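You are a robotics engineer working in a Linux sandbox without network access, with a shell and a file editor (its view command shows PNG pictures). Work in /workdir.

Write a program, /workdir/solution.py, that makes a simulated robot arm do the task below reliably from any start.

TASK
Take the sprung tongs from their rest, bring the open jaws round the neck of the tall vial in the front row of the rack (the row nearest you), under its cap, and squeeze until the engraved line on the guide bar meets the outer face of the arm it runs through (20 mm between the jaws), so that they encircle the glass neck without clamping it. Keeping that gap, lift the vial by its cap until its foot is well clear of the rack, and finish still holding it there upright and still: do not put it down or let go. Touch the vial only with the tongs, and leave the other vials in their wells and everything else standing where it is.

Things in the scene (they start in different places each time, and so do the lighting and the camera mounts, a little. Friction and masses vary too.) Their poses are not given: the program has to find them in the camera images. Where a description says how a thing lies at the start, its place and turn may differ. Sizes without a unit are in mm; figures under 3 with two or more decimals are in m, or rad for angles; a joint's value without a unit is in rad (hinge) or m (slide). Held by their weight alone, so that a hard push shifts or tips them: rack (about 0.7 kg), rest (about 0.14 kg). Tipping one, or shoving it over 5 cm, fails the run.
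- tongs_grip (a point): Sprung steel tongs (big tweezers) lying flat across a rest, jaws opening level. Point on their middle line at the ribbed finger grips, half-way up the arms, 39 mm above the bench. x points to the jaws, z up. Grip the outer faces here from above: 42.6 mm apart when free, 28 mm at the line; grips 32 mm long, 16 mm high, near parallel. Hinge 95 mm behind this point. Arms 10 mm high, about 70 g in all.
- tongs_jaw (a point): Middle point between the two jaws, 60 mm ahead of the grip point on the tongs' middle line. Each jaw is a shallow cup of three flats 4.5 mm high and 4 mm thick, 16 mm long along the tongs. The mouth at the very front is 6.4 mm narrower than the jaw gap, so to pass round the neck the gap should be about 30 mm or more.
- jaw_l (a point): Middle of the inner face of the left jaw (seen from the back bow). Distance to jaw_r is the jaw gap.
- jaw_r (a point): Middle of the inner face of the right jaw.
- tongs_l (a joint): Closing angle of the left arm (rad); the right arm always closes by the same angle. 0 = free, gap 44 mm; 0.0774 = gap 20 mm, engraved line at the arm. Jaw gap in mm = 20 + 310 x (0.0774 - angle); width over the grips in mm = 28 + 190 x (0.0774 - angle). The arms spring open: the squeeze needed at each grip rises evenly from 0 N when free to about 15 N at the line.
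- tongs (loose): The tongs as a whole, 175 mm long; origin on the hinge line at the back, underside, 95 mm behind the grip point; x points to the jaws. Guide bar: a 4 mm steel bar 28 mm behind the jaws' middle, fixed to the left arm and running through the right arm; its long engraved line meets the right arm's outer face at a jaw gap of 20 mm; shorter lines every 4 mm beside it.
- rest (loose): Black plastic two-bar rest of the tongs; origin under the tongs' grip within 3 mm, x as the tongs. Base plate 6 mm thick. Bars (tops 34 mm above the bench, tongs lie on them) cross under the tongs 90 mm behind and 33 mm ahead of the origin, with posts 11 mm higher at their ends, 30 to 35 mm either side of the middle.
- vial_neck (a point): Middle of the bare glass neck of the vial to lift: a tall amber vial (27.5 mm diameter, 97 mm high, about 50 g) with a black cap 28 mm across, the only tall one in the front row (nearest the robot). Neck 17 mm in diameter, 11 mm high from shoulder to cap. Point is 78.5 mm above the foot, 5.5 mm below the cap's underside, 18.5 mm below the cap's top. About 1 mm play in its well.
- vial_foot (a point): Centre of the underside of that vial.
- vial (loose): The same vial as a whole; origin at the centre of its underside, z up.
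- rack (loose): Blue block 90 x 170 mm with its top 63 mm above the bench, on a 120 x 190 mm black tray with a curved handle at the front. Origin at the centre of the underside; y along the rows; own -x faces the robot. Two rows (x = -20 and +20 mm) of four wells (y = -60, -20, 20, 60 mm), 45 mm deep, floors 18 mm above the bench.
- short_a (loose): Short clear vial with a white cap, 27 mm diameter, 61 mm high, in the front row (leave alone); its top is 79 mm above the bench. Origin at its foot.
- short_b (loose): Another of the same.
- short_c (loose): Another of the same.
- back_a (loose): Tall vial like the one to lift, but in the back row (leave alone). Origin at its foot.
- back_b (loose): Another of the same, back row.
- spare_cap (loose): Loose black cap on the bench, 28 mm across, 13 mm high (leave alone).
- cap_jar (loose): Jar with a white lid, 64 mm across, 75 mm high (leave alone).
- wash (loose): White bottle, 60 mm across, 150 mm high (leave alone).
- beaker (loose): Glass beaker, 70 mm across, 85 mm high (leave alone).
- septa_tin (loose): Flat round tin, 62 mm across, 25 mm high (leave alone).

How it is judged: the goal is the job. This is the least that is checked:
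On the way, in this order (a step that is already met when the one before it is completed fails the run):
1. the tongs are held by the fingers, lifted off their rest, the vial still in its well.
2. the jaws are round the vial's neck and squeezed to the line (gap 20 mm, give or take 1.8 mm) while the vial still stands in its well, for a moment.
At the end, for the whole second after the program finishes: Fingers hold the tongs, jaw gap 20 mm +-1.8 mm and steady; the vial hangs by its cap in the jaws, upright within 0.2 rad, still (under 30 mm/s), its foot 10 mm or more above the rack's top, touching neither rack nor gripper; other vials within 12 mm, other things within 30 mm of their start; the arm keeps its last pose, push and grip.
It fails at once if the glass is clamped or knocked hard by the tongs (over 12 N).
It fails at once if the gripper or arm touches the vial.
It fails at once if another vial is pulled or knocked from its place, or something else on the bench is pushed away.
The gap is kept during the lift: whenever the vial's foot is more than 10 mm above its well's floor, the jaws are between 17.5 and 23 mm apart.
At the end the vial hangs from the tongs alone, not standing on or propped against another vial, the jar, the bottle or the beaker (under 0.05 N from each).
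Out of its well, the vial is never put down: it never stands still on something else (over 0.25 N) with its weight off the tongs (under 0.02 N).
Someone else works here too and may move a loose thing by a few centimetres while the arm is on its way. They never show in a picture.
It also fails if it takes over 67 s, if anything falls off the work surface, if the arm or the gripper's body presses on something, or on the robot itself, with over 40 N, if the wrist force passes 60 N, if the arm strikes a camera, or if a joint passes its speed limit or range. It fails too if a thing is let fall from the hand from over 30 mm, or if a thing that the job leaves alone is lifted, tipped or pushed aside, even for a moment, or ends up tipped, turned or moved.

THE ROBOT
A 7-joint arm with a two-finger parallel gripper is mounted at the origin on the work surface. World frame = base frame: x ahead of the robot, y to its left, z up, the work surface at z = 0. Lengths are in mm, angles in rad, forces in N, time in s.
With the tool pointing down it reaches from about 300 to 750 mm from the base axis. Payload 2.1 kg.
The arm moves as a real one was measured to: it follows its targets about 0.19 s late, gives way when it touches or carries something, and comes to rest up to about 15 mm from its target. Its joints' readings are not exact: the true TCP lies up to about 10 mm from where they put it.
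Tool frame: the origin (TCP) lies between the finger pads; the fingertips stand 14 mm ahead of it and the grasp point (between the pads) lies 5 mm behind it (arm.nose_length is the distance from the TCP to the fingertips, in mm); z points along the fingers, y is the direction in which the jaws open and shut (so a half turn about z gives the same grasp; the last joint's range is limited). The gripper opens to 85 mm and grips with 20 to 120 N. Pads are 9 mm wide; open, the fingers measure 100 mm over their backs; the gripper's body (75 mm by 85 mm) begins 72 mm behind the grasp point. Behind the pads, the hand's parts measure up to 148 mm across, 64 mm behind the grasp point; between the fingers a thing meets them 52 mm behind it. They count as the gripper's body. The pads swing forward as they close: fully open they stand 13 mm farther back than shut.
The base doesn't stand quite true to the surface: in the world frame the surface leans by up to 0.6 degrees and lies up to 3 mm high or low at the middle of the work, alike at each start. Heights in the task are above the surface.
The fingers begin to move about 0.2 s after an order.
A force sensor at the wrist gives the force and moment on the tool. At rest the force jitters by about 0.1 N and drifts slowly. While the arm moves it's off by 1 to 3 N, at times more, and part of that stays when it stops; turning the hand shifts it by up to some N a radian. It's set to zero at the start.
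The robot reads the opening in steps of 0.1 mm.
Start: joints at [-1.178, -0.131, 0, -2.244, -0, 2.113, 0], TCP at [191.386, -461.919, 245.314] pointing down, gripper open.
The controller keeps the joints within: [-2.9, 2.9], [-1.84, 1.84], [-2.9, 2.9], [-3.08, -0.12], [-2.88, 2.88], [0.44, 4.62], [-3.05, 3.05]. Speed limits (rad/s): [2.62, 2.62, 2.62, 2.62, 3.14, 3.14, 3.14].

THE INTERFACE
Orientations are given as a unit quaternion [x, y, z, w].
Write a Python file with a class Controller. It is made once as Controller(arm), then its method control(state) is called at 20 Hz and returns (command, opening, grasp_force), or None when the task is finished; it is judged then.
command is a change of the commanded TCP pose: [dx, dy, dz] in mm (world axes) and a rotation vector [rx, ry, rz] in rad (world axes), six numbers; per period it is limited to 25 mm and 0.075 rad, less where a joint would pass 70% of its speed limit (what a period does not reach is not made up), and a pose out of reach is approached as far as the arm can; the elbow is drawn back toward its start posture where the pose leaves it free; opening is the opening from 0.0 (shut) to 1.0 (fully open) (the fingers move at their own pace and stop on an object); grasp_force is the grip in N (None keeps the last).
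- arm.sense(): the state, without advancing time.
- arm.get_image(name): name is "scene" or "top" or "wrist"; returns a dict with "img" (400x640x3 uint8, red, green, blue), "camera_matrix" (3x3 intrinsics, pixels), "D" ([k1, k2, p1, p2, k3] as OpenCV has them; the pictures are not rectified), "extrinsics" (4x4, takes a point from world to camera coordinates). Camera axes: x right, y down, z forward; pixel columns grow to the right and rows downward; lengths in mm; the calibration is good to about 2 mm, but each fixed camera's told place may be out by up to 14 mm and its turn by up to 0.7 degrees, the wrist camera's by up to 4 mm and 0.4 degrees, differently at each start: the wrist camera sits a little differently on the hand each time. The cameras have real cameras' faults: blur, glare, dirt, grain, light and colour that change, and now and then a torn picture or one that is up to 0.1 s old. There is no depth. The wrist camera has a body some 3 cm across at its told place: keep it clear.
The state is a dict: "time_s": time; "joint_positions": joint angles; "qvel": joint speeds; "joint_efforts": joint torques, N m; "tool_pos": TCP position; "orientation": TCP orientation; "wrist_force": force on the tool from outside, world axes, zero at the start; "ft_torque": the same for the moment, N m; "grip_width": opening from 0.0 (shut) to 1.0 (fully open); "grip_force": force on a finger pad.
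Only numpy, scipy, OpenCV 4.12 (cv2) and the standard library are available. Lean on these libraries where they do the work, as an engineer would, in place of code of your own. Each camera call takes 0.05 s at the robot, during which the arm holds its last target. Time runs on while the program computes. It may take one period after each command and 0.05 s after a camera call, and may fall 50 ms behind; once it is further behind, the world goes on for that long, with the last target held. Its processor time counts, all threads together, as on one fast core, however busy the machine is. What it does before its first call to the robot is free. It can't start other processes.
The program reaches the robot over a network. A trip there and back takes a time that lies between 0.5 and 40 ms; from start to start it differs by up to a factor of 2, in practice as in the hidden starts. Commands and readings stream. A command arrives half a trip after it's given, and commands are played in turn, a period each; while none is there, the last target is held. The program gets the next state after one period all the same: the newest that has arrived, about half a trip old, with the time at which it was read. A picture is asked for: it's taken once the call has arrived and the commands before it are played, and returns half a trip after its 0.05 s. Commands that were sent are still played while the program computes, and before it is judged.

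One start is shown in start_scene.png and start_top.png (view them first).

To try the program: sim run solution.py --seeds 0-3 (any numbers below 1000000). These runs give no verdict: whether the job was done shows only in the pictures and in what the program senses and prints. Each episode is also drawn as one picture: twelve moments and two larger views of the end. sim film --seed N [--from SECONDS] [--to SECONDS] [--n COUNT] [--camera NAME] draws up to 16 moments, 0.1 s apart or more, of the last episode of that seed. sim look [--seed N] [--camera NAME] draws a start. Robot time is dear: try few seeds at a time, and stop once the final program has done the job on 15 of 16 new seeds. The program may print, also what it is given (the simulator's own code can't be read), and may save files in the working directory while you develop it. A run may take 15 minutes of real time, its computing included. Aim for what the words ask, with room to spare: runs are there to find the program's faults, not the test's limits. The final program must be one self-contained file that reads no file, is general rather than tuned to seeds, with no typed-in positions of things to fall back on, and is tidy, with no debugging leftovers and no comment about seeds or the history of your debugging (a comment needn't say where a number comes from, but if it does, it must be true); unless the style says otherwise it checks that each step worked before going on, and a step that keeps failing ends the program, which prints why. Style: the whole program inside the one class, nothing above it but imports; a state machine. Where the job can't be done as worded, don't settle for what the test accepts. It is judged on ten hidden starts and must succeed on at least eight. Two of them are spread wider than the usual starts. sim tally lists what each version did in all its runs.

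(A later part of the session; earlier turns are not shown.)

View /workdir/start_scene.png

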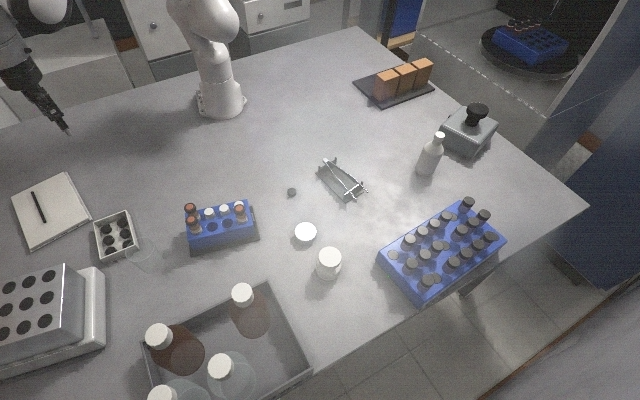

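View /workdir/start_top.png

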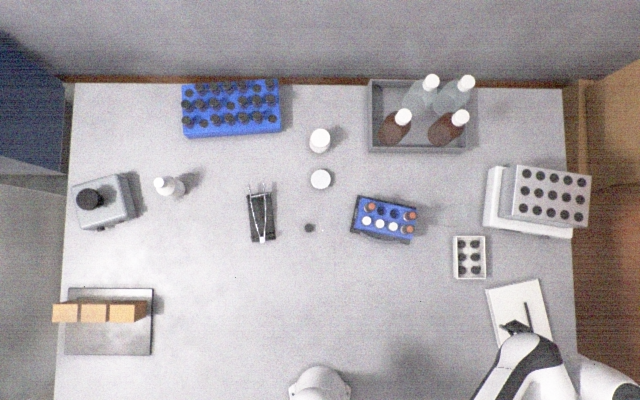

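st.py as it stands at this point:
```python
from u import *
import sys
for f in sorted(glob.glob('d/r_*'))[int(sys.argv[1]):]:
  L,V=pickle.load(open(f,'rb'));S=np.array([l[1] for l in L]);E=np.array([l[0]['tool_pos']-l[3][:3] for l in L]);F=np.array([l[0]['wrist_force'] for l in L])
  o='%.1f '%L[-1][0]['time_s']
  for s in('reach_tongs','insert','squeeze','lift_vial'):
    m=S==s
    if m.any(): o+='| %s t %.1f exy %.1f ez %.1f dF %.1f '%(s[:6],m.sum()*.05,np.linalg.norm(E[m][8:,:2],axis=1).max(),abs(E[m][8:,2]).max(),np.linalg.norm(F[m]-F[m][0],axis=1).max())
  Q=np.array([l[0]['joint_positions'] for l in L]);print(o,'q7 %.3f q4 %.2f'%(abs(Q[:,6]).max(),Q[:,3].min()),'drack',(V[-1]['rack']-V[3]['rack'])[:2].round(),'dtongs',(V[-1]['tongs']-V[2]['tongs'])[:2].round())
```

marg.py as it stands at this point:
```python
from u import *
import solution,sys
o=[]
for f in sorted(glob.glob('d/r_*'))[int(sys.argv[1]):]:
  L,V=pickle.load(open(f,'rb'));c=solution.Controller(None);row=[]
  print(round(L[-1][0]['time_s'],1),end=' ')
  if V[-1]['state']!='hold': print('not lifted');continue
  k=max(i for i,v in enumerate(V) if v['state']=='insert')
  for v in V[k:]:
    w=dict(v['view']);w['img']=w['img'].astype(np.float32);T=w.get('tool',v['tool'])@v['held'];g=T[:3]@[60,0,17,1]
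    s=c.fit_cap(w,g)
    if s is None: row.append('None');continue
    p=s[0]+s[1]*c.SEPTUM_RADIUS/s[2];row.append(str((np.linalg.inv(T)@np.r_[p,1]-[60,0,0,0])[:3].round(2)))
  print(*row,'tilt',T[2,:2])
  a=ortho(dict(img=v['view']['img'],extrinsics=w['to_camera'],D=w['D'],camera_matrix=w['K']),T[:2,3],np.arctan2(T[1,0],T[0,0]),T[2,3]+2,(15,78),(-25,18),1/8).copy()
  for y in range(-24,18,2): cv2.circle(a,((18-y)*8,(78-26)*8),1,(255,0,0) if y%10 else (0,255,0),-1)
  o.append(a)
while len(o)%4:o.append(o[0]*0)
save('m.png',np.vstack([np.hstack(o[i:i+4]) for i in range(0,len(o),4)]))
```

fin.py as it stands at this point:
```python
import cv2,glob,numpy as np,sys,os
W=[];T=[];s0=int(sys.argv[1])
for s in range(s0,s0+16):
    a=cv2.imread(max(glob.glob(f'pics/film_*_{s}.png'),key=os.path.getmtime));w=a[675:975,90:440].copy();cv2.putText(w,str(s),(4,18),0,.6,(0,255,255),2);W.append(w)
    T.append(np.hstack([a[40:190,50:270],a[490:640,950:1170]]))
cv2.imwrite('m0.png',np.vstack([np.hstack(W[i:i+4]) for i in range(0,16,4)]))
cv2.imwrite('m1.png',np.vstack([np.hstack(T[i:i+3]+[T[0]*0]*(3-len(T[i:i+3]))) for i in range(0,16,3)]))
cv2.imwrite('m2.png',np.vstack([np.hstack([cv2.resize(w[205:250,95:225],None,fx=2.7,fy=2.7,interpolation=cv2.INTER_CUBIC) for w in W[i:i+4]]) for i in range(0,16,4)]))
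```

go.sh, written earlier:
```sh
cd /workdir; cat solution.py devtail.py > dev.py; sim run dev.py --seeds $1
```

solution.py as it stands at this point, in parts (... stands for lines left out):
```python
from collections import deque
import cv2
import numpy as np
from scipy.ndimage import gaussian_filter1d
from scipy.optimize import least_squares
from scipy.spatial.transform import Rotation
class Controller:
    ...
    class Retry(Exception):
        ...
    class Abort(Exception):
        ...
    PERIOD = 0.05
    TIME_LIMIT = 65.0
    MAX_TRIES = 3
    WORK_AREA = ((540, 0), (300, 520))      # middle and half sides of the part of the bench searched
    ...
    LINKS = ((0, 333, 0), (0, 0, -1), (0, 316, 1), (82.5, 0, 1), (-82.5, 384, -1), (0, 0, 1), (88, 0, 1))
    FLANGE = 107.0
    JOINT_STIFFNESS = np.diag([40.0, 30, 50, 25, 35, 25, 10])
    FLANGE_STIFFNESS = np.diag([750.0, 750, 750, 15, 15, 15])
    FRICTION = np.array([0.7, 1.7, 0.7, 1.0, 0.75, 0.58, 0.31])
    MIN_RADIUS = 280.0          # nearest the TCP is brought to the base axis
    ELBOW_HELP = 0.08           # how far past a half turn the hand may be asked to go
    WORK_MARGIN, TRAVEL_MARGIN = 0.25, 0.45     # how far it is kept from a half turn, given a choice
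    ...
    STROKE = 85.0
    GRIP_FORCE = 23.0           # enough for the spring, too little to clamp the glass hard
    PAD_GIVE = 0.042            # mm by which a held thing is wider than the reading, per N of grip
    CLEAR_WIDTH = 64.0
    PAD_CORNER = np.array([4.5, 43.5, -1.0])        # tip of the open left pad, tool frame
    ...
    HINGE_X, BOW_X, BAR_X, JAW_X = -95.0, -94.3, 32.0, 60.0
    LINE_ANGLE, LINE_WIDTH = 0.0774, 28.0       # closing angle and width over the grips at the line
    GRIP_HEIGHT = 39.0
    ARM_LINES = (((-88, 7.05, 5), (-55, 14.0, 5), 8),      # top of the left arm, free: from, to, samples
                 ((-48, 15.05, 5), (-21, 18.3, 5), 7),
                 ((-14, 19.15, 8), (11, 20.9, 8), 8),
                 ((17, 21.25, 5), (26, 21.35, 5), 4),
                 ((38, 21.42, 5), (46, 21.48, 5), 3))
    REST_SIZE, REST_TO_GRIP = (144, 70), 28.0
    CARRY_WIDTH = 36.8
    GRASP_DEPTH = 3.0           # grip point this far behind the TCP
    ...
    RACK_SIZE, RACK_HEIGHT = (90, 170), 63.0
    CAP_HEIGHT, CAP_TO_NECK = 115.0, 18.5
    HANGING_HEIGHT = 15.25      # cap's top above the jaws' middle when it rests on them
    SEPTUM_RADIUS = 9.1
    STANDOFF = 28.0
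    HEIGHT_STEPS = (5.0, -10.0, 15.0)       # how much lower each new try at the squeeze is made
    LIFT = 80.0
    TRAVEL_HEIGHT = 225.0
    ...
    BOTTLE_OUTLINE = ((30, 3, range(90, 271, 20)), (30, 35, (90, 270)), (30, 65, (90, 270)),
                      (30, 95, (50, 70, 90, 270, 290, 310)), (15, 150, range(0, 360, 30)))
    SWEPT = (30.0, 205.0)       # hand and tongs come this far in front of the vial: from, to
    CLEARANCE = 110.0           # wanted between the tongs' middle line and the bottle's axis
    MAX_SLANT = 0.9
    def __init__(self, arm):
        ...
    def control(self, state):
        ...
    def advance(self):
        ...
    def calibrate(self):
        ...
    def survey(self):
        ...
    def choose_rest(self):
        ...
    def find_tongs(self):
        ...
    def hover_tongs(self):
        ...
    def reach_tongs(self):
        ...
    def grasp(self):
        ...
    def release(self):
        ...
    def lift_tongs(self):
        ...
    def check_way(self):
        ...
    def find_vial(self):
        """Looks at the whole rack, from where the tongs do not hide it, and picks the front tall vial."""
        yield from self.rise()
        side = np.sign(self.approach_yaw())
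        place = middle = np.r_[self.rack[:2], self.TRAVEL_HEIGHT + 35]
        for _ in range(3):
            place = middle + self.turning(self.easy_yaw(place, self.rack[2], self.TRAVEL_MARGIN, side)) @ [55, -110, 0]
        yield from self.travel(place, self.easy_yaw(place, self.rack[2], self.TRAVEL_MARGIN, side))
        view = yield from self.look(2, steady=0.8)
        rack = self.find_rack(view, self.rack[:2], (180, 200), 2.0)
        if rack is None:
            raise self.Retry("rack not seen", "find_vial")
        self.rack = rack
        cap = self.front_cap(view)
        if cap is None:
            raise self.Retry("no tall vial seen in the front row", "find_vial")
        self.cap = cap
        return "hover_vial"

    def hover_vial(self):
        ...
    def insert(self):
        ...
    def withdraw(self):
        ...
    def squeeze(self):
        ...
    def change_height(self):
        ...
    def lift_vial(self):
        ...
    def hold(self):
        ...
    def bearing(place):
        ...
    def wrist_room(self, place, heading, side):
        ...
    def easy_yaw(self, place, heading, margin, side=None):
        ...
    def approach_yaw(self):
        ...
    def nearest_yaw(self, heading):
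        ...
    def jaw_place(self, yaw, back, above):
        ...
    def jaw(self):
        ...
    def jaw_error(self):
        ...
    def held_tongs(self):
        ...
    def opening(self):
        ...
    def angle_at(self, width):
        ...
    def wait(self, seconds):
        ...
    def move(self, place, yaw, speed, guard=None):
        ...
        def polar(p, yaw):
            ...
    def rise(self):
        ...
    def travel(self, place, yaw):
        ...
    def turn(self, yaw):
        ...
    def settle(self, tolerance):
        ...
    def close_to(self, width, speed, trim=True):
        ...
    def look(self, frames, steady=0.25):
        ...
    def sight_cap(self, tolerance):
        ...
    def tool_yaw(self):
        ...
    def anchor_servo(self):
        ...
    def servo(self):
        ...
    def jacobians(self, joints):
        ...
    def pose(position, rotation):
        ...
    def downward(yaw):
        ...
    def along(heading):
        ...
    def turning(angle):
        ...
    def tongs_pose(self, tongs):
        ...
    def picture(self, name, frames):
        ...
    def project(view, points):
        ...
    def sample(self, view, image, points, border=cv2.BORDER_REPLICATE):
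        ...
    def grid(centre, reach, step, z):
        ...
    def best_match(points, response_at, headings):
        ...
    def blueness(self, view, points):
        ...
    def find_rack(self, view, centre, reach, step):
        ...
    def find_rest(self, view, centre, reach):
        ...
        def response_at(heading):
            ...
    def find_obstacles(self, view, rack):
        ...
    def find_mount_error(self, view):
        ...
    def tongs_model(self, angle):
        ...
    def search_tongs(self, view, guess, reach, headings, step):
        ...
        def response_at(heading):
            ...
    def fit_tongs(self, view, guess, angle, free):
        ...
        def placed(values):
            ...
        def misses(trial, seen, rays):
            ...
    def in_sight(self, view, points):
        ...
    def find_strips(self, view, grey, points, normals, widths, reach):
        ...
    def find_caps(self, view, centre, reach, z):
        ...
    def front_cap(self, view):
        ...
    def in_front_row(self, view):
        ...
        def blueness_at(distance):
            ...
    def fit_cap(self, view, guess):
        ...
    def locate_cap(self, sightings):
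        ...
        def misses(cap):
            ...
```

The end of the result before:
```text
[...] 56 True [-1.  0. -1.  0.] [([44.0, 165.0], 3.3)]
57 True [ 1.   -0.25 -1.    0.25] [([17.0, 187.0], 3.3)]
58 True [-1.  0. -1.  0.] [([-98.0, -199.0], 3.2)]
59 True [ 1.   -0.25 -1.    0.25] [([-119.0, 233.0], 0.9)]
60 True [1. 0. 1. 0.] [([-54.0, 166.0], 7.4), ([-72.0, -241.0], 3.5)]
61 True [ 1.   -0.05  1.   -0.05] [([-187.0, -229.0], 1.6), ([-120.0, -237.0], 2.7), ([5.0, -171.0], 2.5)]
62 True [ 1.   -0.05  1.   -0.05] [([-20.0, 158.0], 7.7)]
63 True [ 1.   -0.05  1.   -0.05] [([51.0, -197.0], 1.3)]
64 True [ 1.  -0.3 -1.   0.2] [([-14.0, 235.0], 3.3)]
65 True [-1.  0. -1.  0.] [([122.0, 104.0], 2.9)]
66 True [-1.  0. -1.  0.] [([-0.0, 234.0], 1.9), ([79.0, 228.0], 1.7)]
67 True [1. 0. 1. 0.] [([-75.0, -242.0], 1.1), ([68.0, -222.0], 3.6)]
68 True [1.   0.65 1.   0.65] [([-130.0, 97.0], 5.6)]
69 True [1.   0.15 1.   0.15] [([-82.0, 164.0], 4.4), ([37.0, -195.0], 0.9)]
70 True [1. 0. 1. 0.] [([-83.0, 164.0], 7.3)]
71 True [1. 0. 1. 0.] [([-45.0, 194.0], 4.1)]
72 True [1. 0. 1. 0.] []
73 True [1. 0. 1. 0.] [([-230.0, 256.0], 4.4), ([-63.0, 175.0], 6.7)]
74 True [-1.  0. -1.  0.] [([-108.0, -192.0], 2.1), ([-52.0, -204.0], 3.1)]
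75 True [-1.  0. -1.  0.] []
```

```bash
cd /workdir; bash go.sh 312,309,59 > o.txt; grep -v '^      ' o.txt|grep -E 'seed|peaks|going|stopp|Error|hangs|hover_v|insert'; python3 st.py -3; python3 marg.py -3; sim film --seed 312 --from 18 --to 42 --n 12 --camera wrist; sim film --seed 312 --from 0 --to 42 --n 4 --camera scene;  sim film --seed 309 --from 0 --to 41 --n 4 --camera scene
```

```text
seed 312: ran (42.07 s, 0.47 s of it while the program computed)
  peaks (forces smoothed over 0.04 s; joint_speed as a share of its limit): {'wrist_N': 2.76, 'joint_speed': 0.51}
    21.1 hover_vial w 37.18/36.80 F 5.6 q7 -2.120 [ 1.7  -0.64 -0.49]
    27.9 insert w 37.18/36.80 F 5.6 q7 -2.828 [ 1.66 -0.33 -0.46]
    the vial hangs in the tongs
seed 309: ran (40.81 s, 0.42 s of it while the program computed)
  peaks (forces smoothed over 0.04 s; joint_speed as a share of its limit): {'wrist_N': 2.85, 'joint_speed': 0.51}
    21.6 hover_vial w 37.18/36.80 F 5.6 q7 -2.590 [ 1.61  1.64 -0.57]
    26.9 insert w 37.18/36.80 F 5.6 q7 -2.805 [ 1.47  2.14 -0.68]
    the vial hangs in the tongs
seed 59: ran (39.74 s, 0.38 s of it while the program computed)
  peaks (forces smoothed over 0.04 s; joint_speed as a share of its limit): {'wrist_N': 2.55, 'joint_speed': 0.35}
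    19.0 hover_vial w 37.18/36.80 F 5.6 q7 2.760 [ 0.4  -2.97 -0.53]
    25.7 insert w 37.19/36.80 F 5.6 q7 2.631 [-0.51 -3.65 -0.69]
    the vial hangs in the tongs
seed 59 drawn, picture: /workdir/pics/film_63_59.png
seed 309 drawn, picture: /workdir/pics/film_63_309.png
seed 312 drawn, picture: /workdir/pics/film_63_312.png
39.4 | reach_ t 2.2 exy 2.3 ez 3.2 dF 1.0 | insert t 3.4 exy 1.8 ez 0.5 dF 1.0 | squeez t 2.5 exy 0.6 ez 0.1 dF 0.4 | lift_v t 4.7 exy 0.8 ez 1.9 dF 1.5  q7 2.841 q4 -2.25 drack [-8.  5.] dtongs [-27.   7.]
38.3 | reach_ t 2.1 exy 2.6 ez 3.4 dF 0.8 | insert t 3.6 exy 1.9 ez 1.1 dF 0.8 | squeez t 2.5 exy 0.2 ez 0.1 dF 0.3 | lift_v t 4.7 exy 0.7 ez 1.4 dF 1.1  q7 2.830 q4 -2.87 drack [-2. -1.] dtongs [8. 6.]
40.6 | reach_ t 2.1 exy 2.3 ez 3.1 dF 0.8 | insert t 3.7 exy 1.2 ez 0.7 dF 0.7 | squeez t 2.5 exy 0.4 ez 0.1 dF 0.4 | lift_v t 4.7 exy 0.7 ez 1.8 dF 1.2  q7 2.860 q4 -2.25 drack [29.  6.] dtongs [16. -5.]
39.4 [ 0.11 -0.33 18.66] [ 0.71  0.76 14.53] [ 0.72  0.76 14.54] tilt [0.002 0.003]
38.3 [-0.12 -0.08 17.77] [ 0.19  0.97 13.22] [ 0.19  0.97 13.24] tilt [0.001 0.003]
40.6 [ 0.06 -0.6  18.54] [ 0.5   0.55 14.73] [ 0.5   0.55 14.69] tilt [0.002 0.003]
picture: /workdir/pics/part_8_312.png
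picture: /workdir/pics/part_9_312.png
picture: /workdir/pics/part_10_309.png
```

View /workdir/pics/part_8_312.png

```bash
cd /workdir; python3 -c "
import cv2,numpy as np
o=[]
for f in('pics/part_9_312.png','pics/part_10_309.png'):
  a=cv2.imread(f);o.append(np.hstack([cv2.resize(a[r*450+80:r*450+260,c*600+320:c*600+450],None,fx=2.7,fy=2.7,interpolation=cv2.INTER_CUBIC) for r in(0,1) for c in(0,1)]))
cv2.imwrite('m.png',np.vstack(o))"
```

View /workdir/m.png

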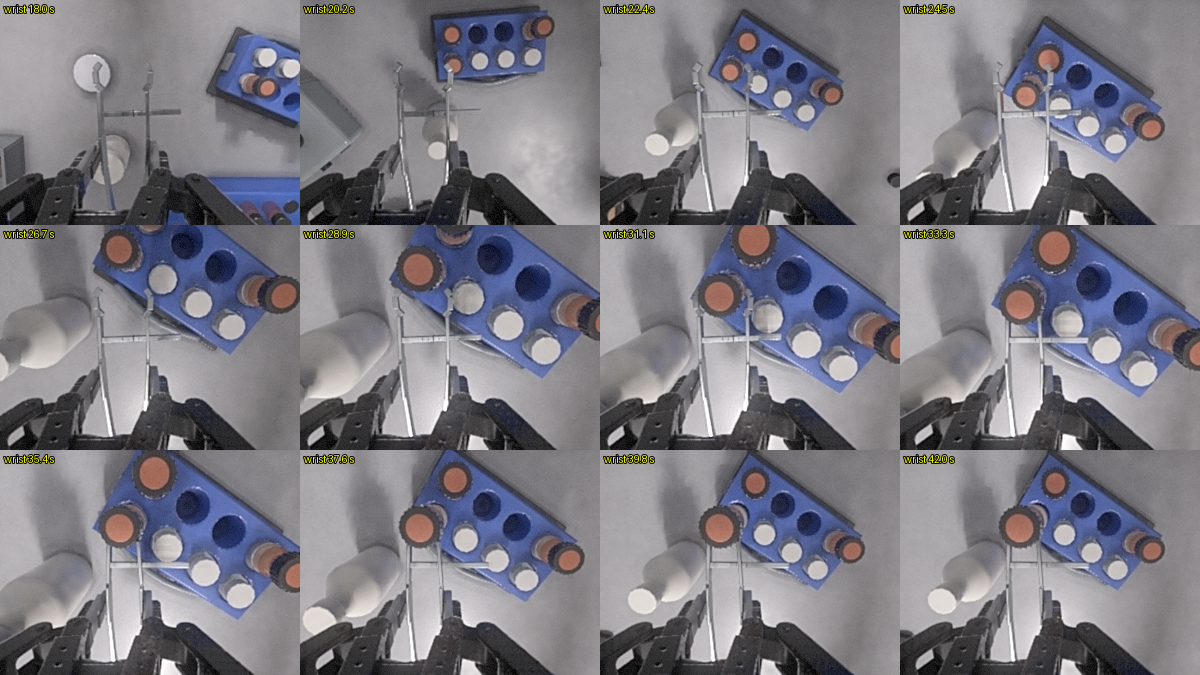

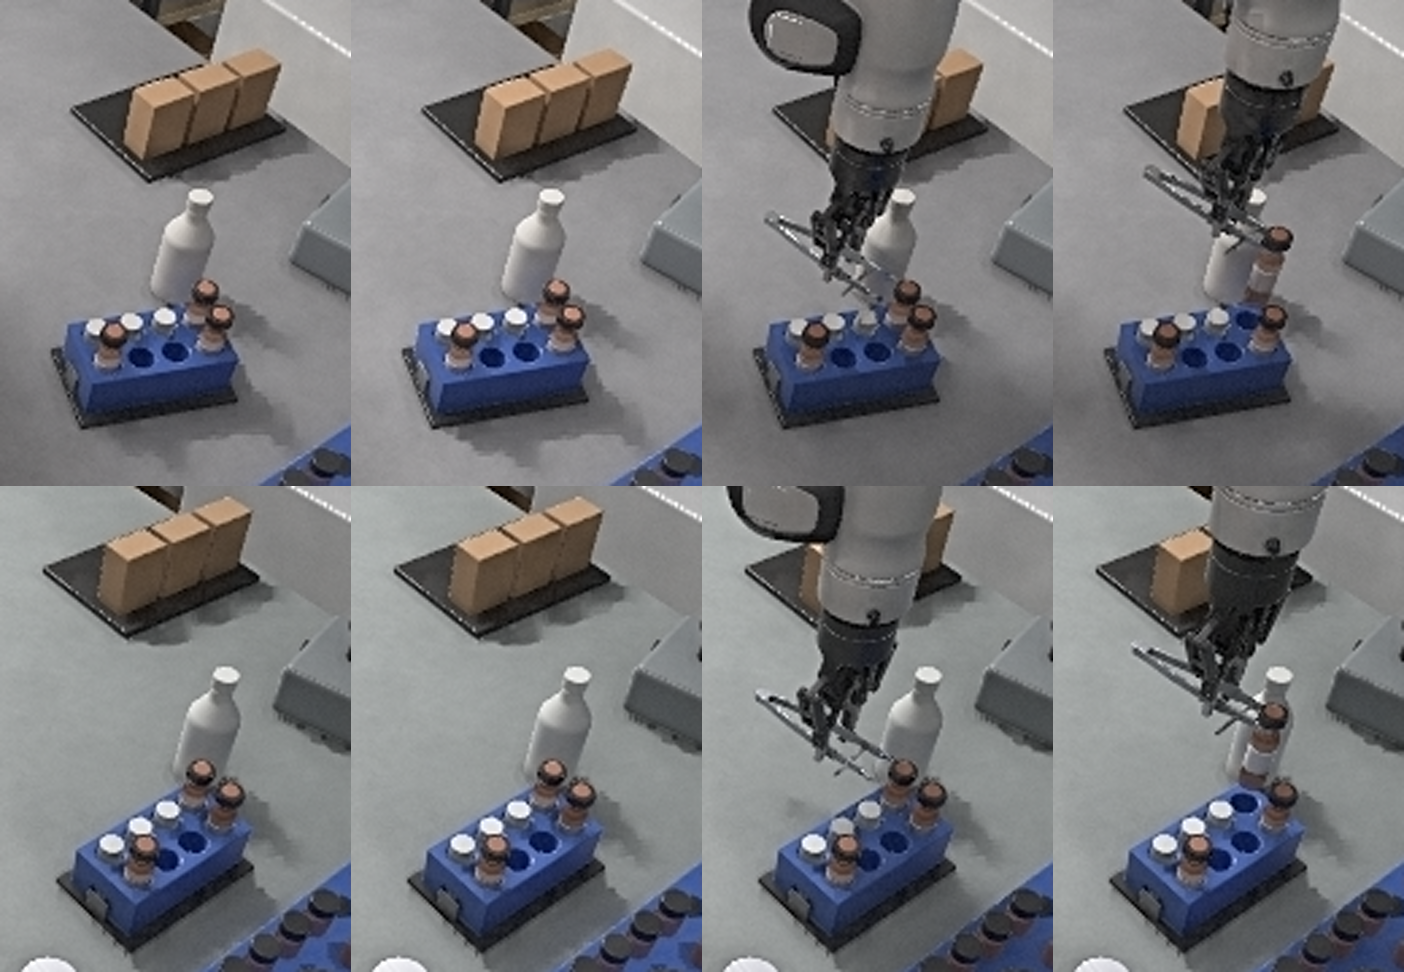

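```bash
cd /workdir; sed -i 's/@ \[55, -110, 0\]/@ [55, -130, 0]/' solution.py; grep -nE 'dbg|debug|seed' solution.py; sim run solution.py --seeds 400-415 | grep -vE 'drawn|printed' | sed 's/(forces.*limit)//'; python3 fin.py 400; python3 - <<'E'
import cv2,glob,os,subprocess,numpy as np
o=[]
for s in range(400,416):
    f=subprocess.run(f'sim film --seed {s} --from 0 --n 2 --camera scene'.split(),capture_output=True,text=True).stdout.split()[-1]
    a=cv2.imread(f,0);w=a.shape[1]//2;A,B=a[:,:w],a[:,w:]
    d=np.dstack([A,A,B])[int(.2*w*.75):int(.8*w*.75),int(.15*w):int(.8*w)];d=cv2.resize(d,(400,277),interpolation=cv2.INTER_AREA);cv2.putText(d,str(s),(4,18),0,.6,(0,255,255),2);o.append(d)
print(a.shape)
cv2.imwrite('m1.png',np.vstack([np.hstack(o[i:i+4]) for i in range(0,16,4)]))
E
```

View /workdir/m0.png

View /workdir/m1.png

View /workdir/m2.png

```text
seed 400: ran (43.53 s, 0.35 s of it while the program computed)
  peaks : {'wrist_N': 3.29, 'joint_speed': 0.36}
    the vial hangs in the tongs
seed 401: ran (40.75 s, 0.53 s of it while the program computed)
  peaks : {'wrist_N': 2.39, 'joint_speed': 0.52}
    the vial hangs in the tongs
seed 402: ran (39.97 s, 0.42 s of it while the program computed)
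  peaks : {'wrist_N': 2.01, 'joint_speed': 0.25}
    the vial hangs in the tongs
seed 403: ran (44.64 s, 0.57 s of it while the program computed)
  peaks : {'wrist_N': 3.42, 'joint_speed': 0.38}
    the vial hangs in the tongs
seed 404: ran (43.32 s, 0.67 s of it while the program computed)
  peaks : {'wrist_N': 1.84, 'joint_speed': 0.5}
    the vial hangs in the tongs
seed 405: ran (45.05 s, 0.38 s of it while the program computed)
  peaks : {'wrist_N': 2.27, 'joint_speed': 0.38}
    the vial hangs in the tongs
seed 406: ran (40.35 s, 0.53 s of it while the program computed)
  peaks : {'wrist_N': 3.21, 'joint_speed': 0.52}
    the vial hangs in the tongs
seed 407: ran (41.6 s, 0.42 s of it while the program computed)
  peaks : {'wrist_N': 2.77, 'joint_speed': 0.51}
    the vial hangs in the tongs
seed 408: ran (42.33 s, 0.56 s of it while the program computed)
  peaks : {'wrist_N': 3.26, 'joint_speed': 0.51}
    the vial hangs in the tongs
seed 409: ran (37.83 s, 0.38 s of it while the program computed)
  peaks : {'wrist_N': 2.93, 'joint_speed': 0.51}
    the vial hangs in the tongs
seed 410: ran (41.33 s, 0.53 s of it while the program computed)
  peaks : {'wrist_N': 2.74, 'joint_speed': 0.51}
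    the vial hangs in the tongs
seed 411: ran (44.86 s, 0.67 s of it while the program computed)
  peaks : {'wrist_N': 2.47, 'joint_speed': 0.38}
    the vial hangs in the tongs
seed 412: ran (42.3 s, 0.5 s of it while the program computed)
  peaks : {'wrist_N': 2.22, 'joint_speed': 0.48}
    the vial hangs in the tongs
seed 413: ran (40.08 s, 0.29 s of it while the program computed)
  peaks : {'wrist_N': 2.84, 'joint_speed': 0.31}
    the vial hangs in the tongs
seed 414: ran (40.82 s, 0.43 s of it while the program computed)
  peaks : {'wrist_N': 2.58, 'joint_speed': 0.52}
    the vial hangs in the tongs
seed 415: ran (40.86 s, 0.55 s of it while the program computed)
  peaks : {'wrist_N': 2.23, 'joint_speed': 0.51}
    the vial hangs in the tongs
16 run
(450, 1200)
```

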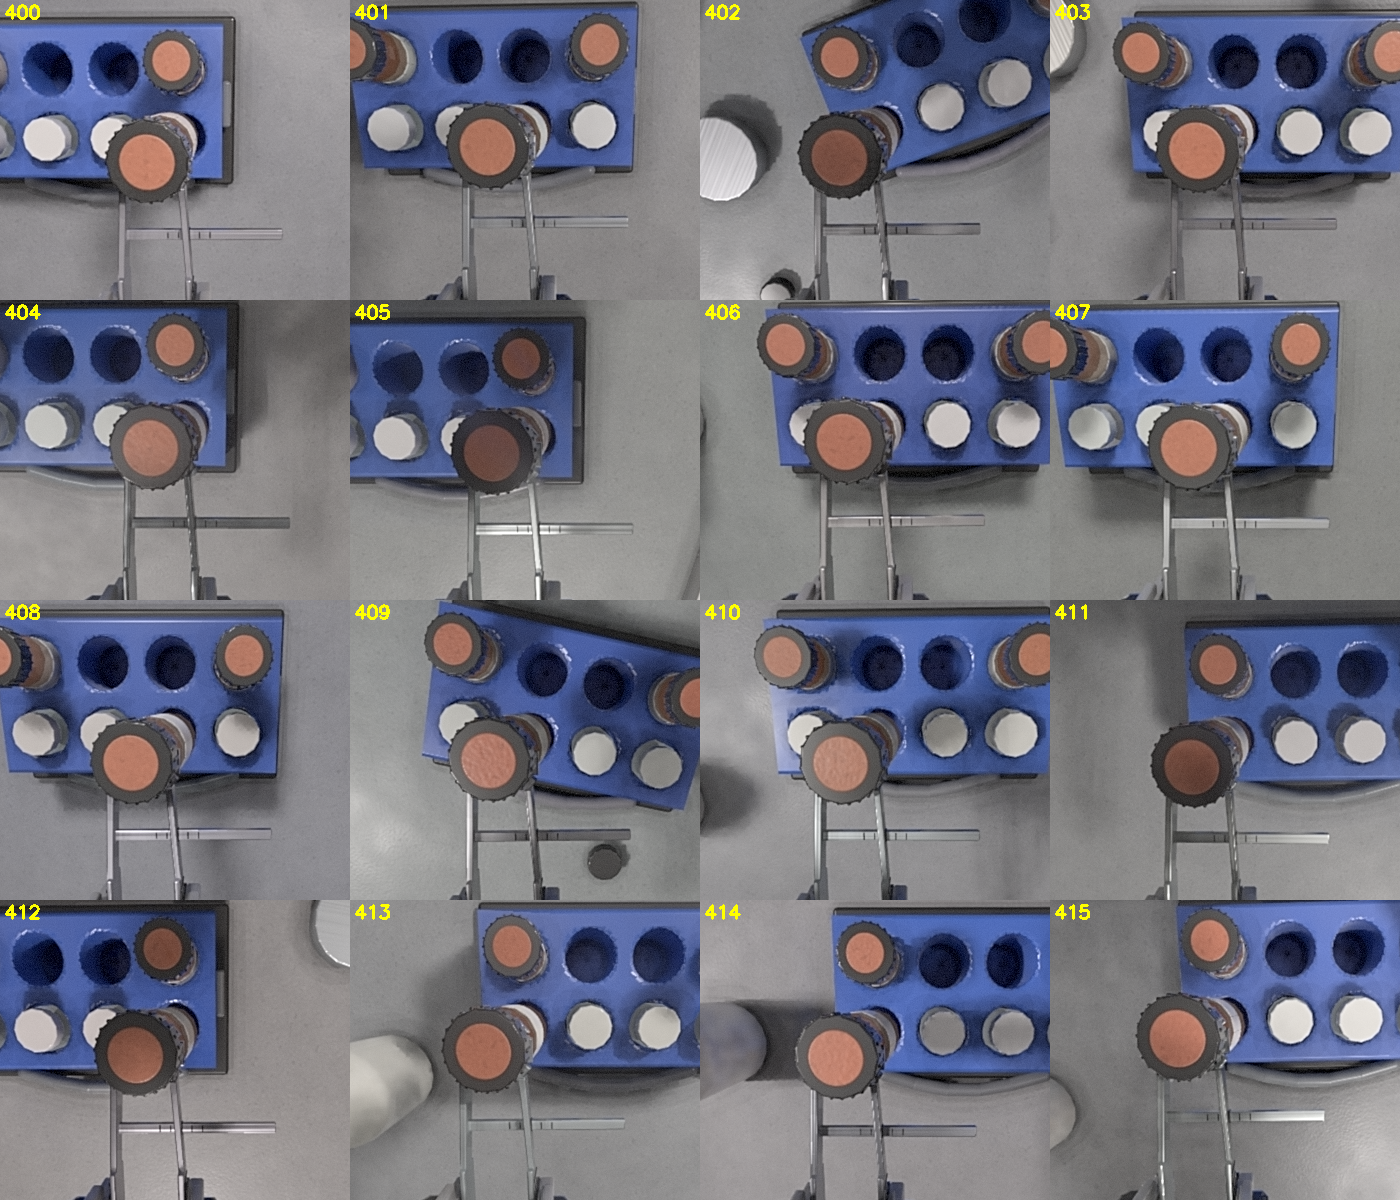

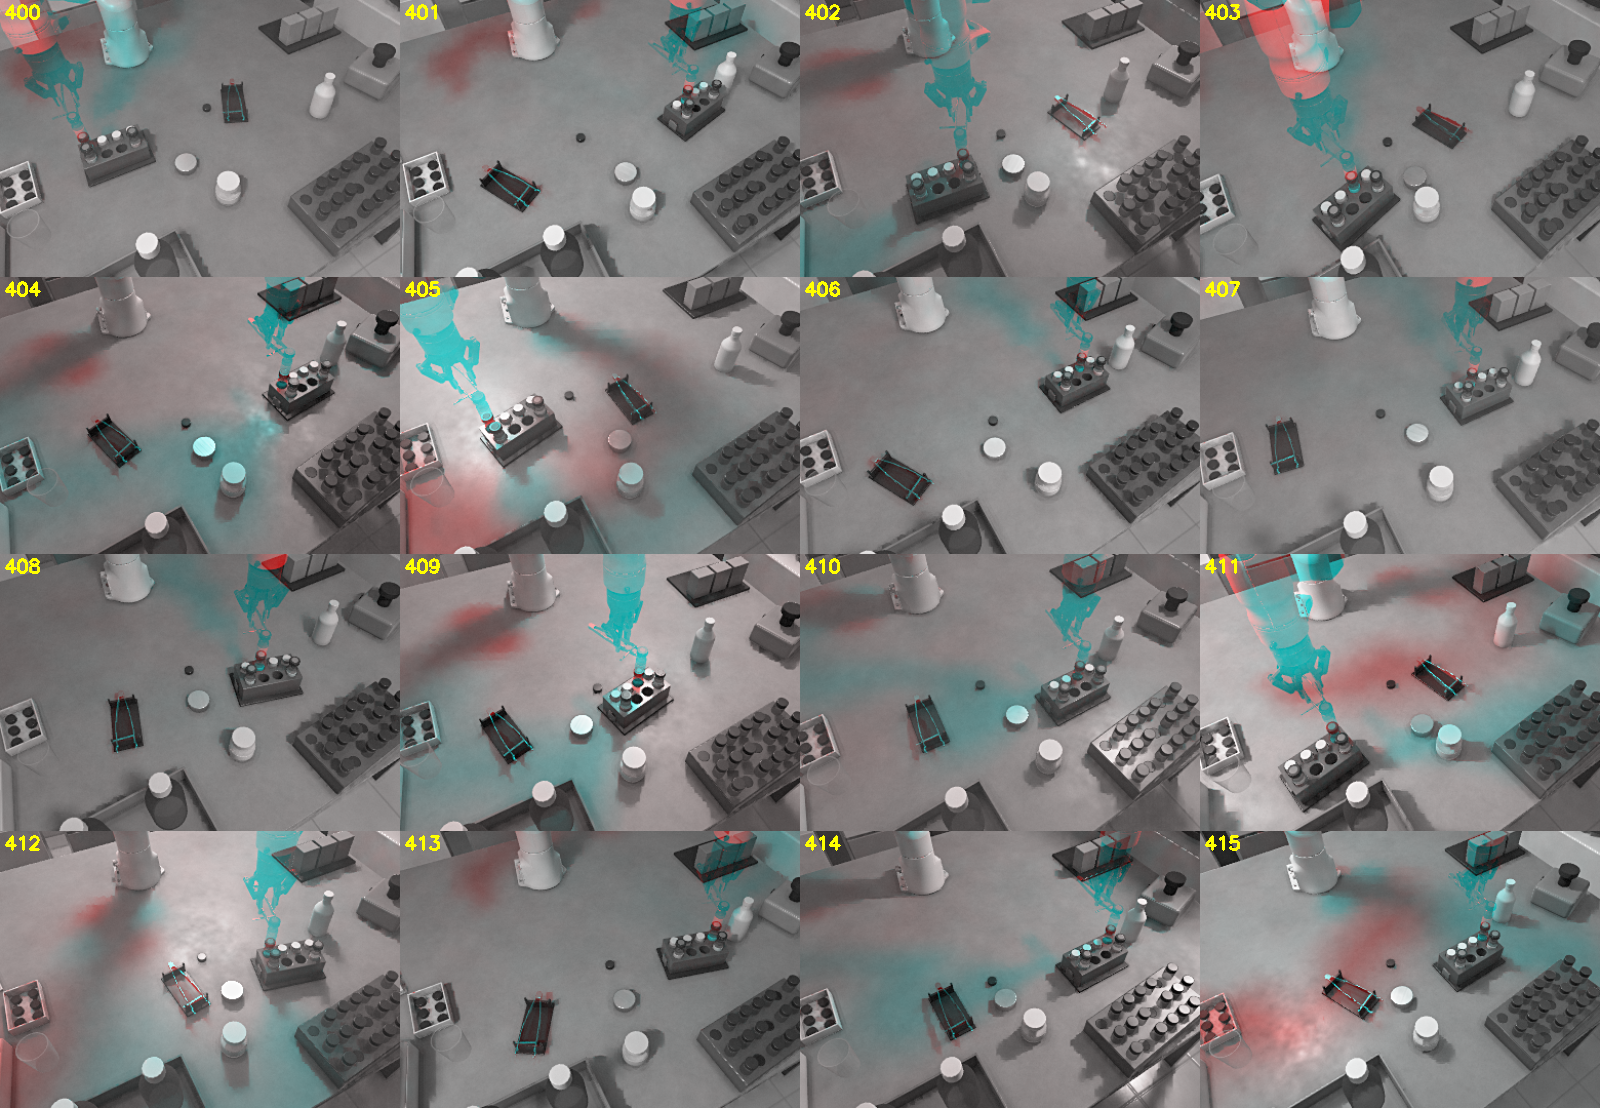

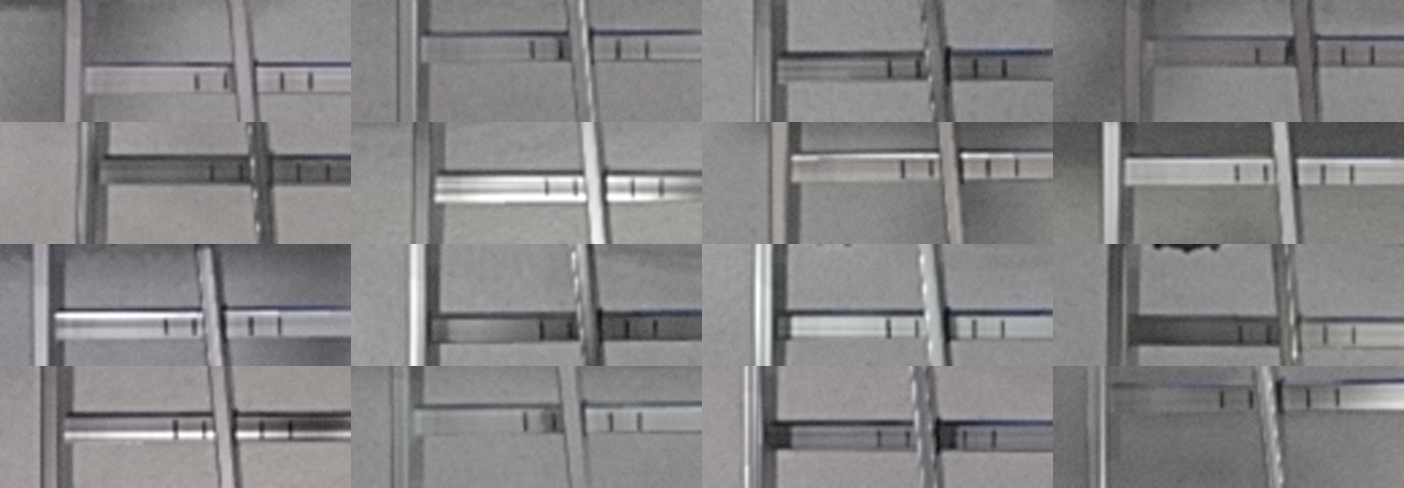

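```bash
cd /workdir; sim tally; python3 - <<'E'
import ast,re
s=open('solution.py').read();t=ast.parse(s);print([type(n).__name__ for n in t.body],len(s.splitlines()))
print('unused:',[n for n in set(re.findall(r'\b[A-Z][A-Z_]{3,}\b',s))|set(re.findall(r'def (\w+)',s)) if len(re.findall(r'\b'+n+r'\b',s))<2], 'open(' in s)
E
mkdir -p scratch; mv a.py armsim.py coarse.py crop.py dev*.py droop.py ed.py fault.py fin.py go.sh marg.py p0.py p1.py show.py st.py u.py v_prev.py o.txt m*.png d scratch/; ls
```

```text
versions 1-3: 6 runs
version 4, dev.py: 1 runs, on seeds 1; peak wrist force 3 N, highest fall 0 mm, largest shift of a thing to be left alone 0 mm
version 5, dev.py: 4 runs, on seeds 2,59,70,72; peak wrist force 3 N, highest fall 0 mm, largest shift of a thing to be left alone 0 mm
version 6, dev.py: 6 runs, on seeds 2,65,100-103; peak wrist force 4 N, highest fall 0 mm, largest shift of a thing to be left alone 0 mm
version 7, dev.py: 4 runs, on seeds 59,104-106; peak wrist force 2 N, highest fall 0 mm, largest shift of a thing to be left alone 0 mm
version 8, devf.py: 2 runs, on seeds 59,70; peak wrist force 3 N, highest fall 0 mm, largest shift of a thing to be left alone 0 mm
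version 9, devf.py: 1 runs, on seeds 59; peak wrist force 2 N, highest fall 0 mm, largest shift of a thing to be left alone 0 mm
version 10, solution.py: 16 runs, on seeds 200-215; peak wrist force 4 N, highest fall 0 mm, largest shift of a thing to be left alone 0 mm
version 11, dev.py: 2 runs, on seeds 209,211; peak wrist force 2 N, highest fall 0 mm, largest shift of a thing to be left alone 0 mm
version 12, dev.py: 2 runs, on seeds 209,211; peak wrist force 2 N, highest fall 0 mm, largest shift of a thing to be left alone 0 mm
version 13, solution.py: 16 runs, on seeds 300-315; peak wrist force 3 N, highest fall 0 mm, largest shift of a thing to be left alone 18 mm
version 14, dev.py: 3 runs, on seeds 59,309,312; peak wrist force 3 N, highest fall 0 mm, largest shift of a thing to be left alone 0 mm
version 15, solution.py as it stands: 16 runs, on seeds 400-415; peak wrist force 3 N, highest fall 0 mm, largest shift of a thing to be left alone 0 mm
['ImportFrom', 'Import', 'Import', 'ImportFrom', 'ImportFrom', 'ImportFrom', 'ClassDef'] 892
unused: ['MORPH_CLOSE', 'BORDER_REPLICATE', 'MORPH_TOPHAT', 'MORPH_OPEN', 'CHAIN_APPROX_SIMPLE', '__init__', 'RETR_EXTERNAL', 'INTER_LINEAR'] False
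pics
scratch
solution.py
start_scene.png
start_top.png
```

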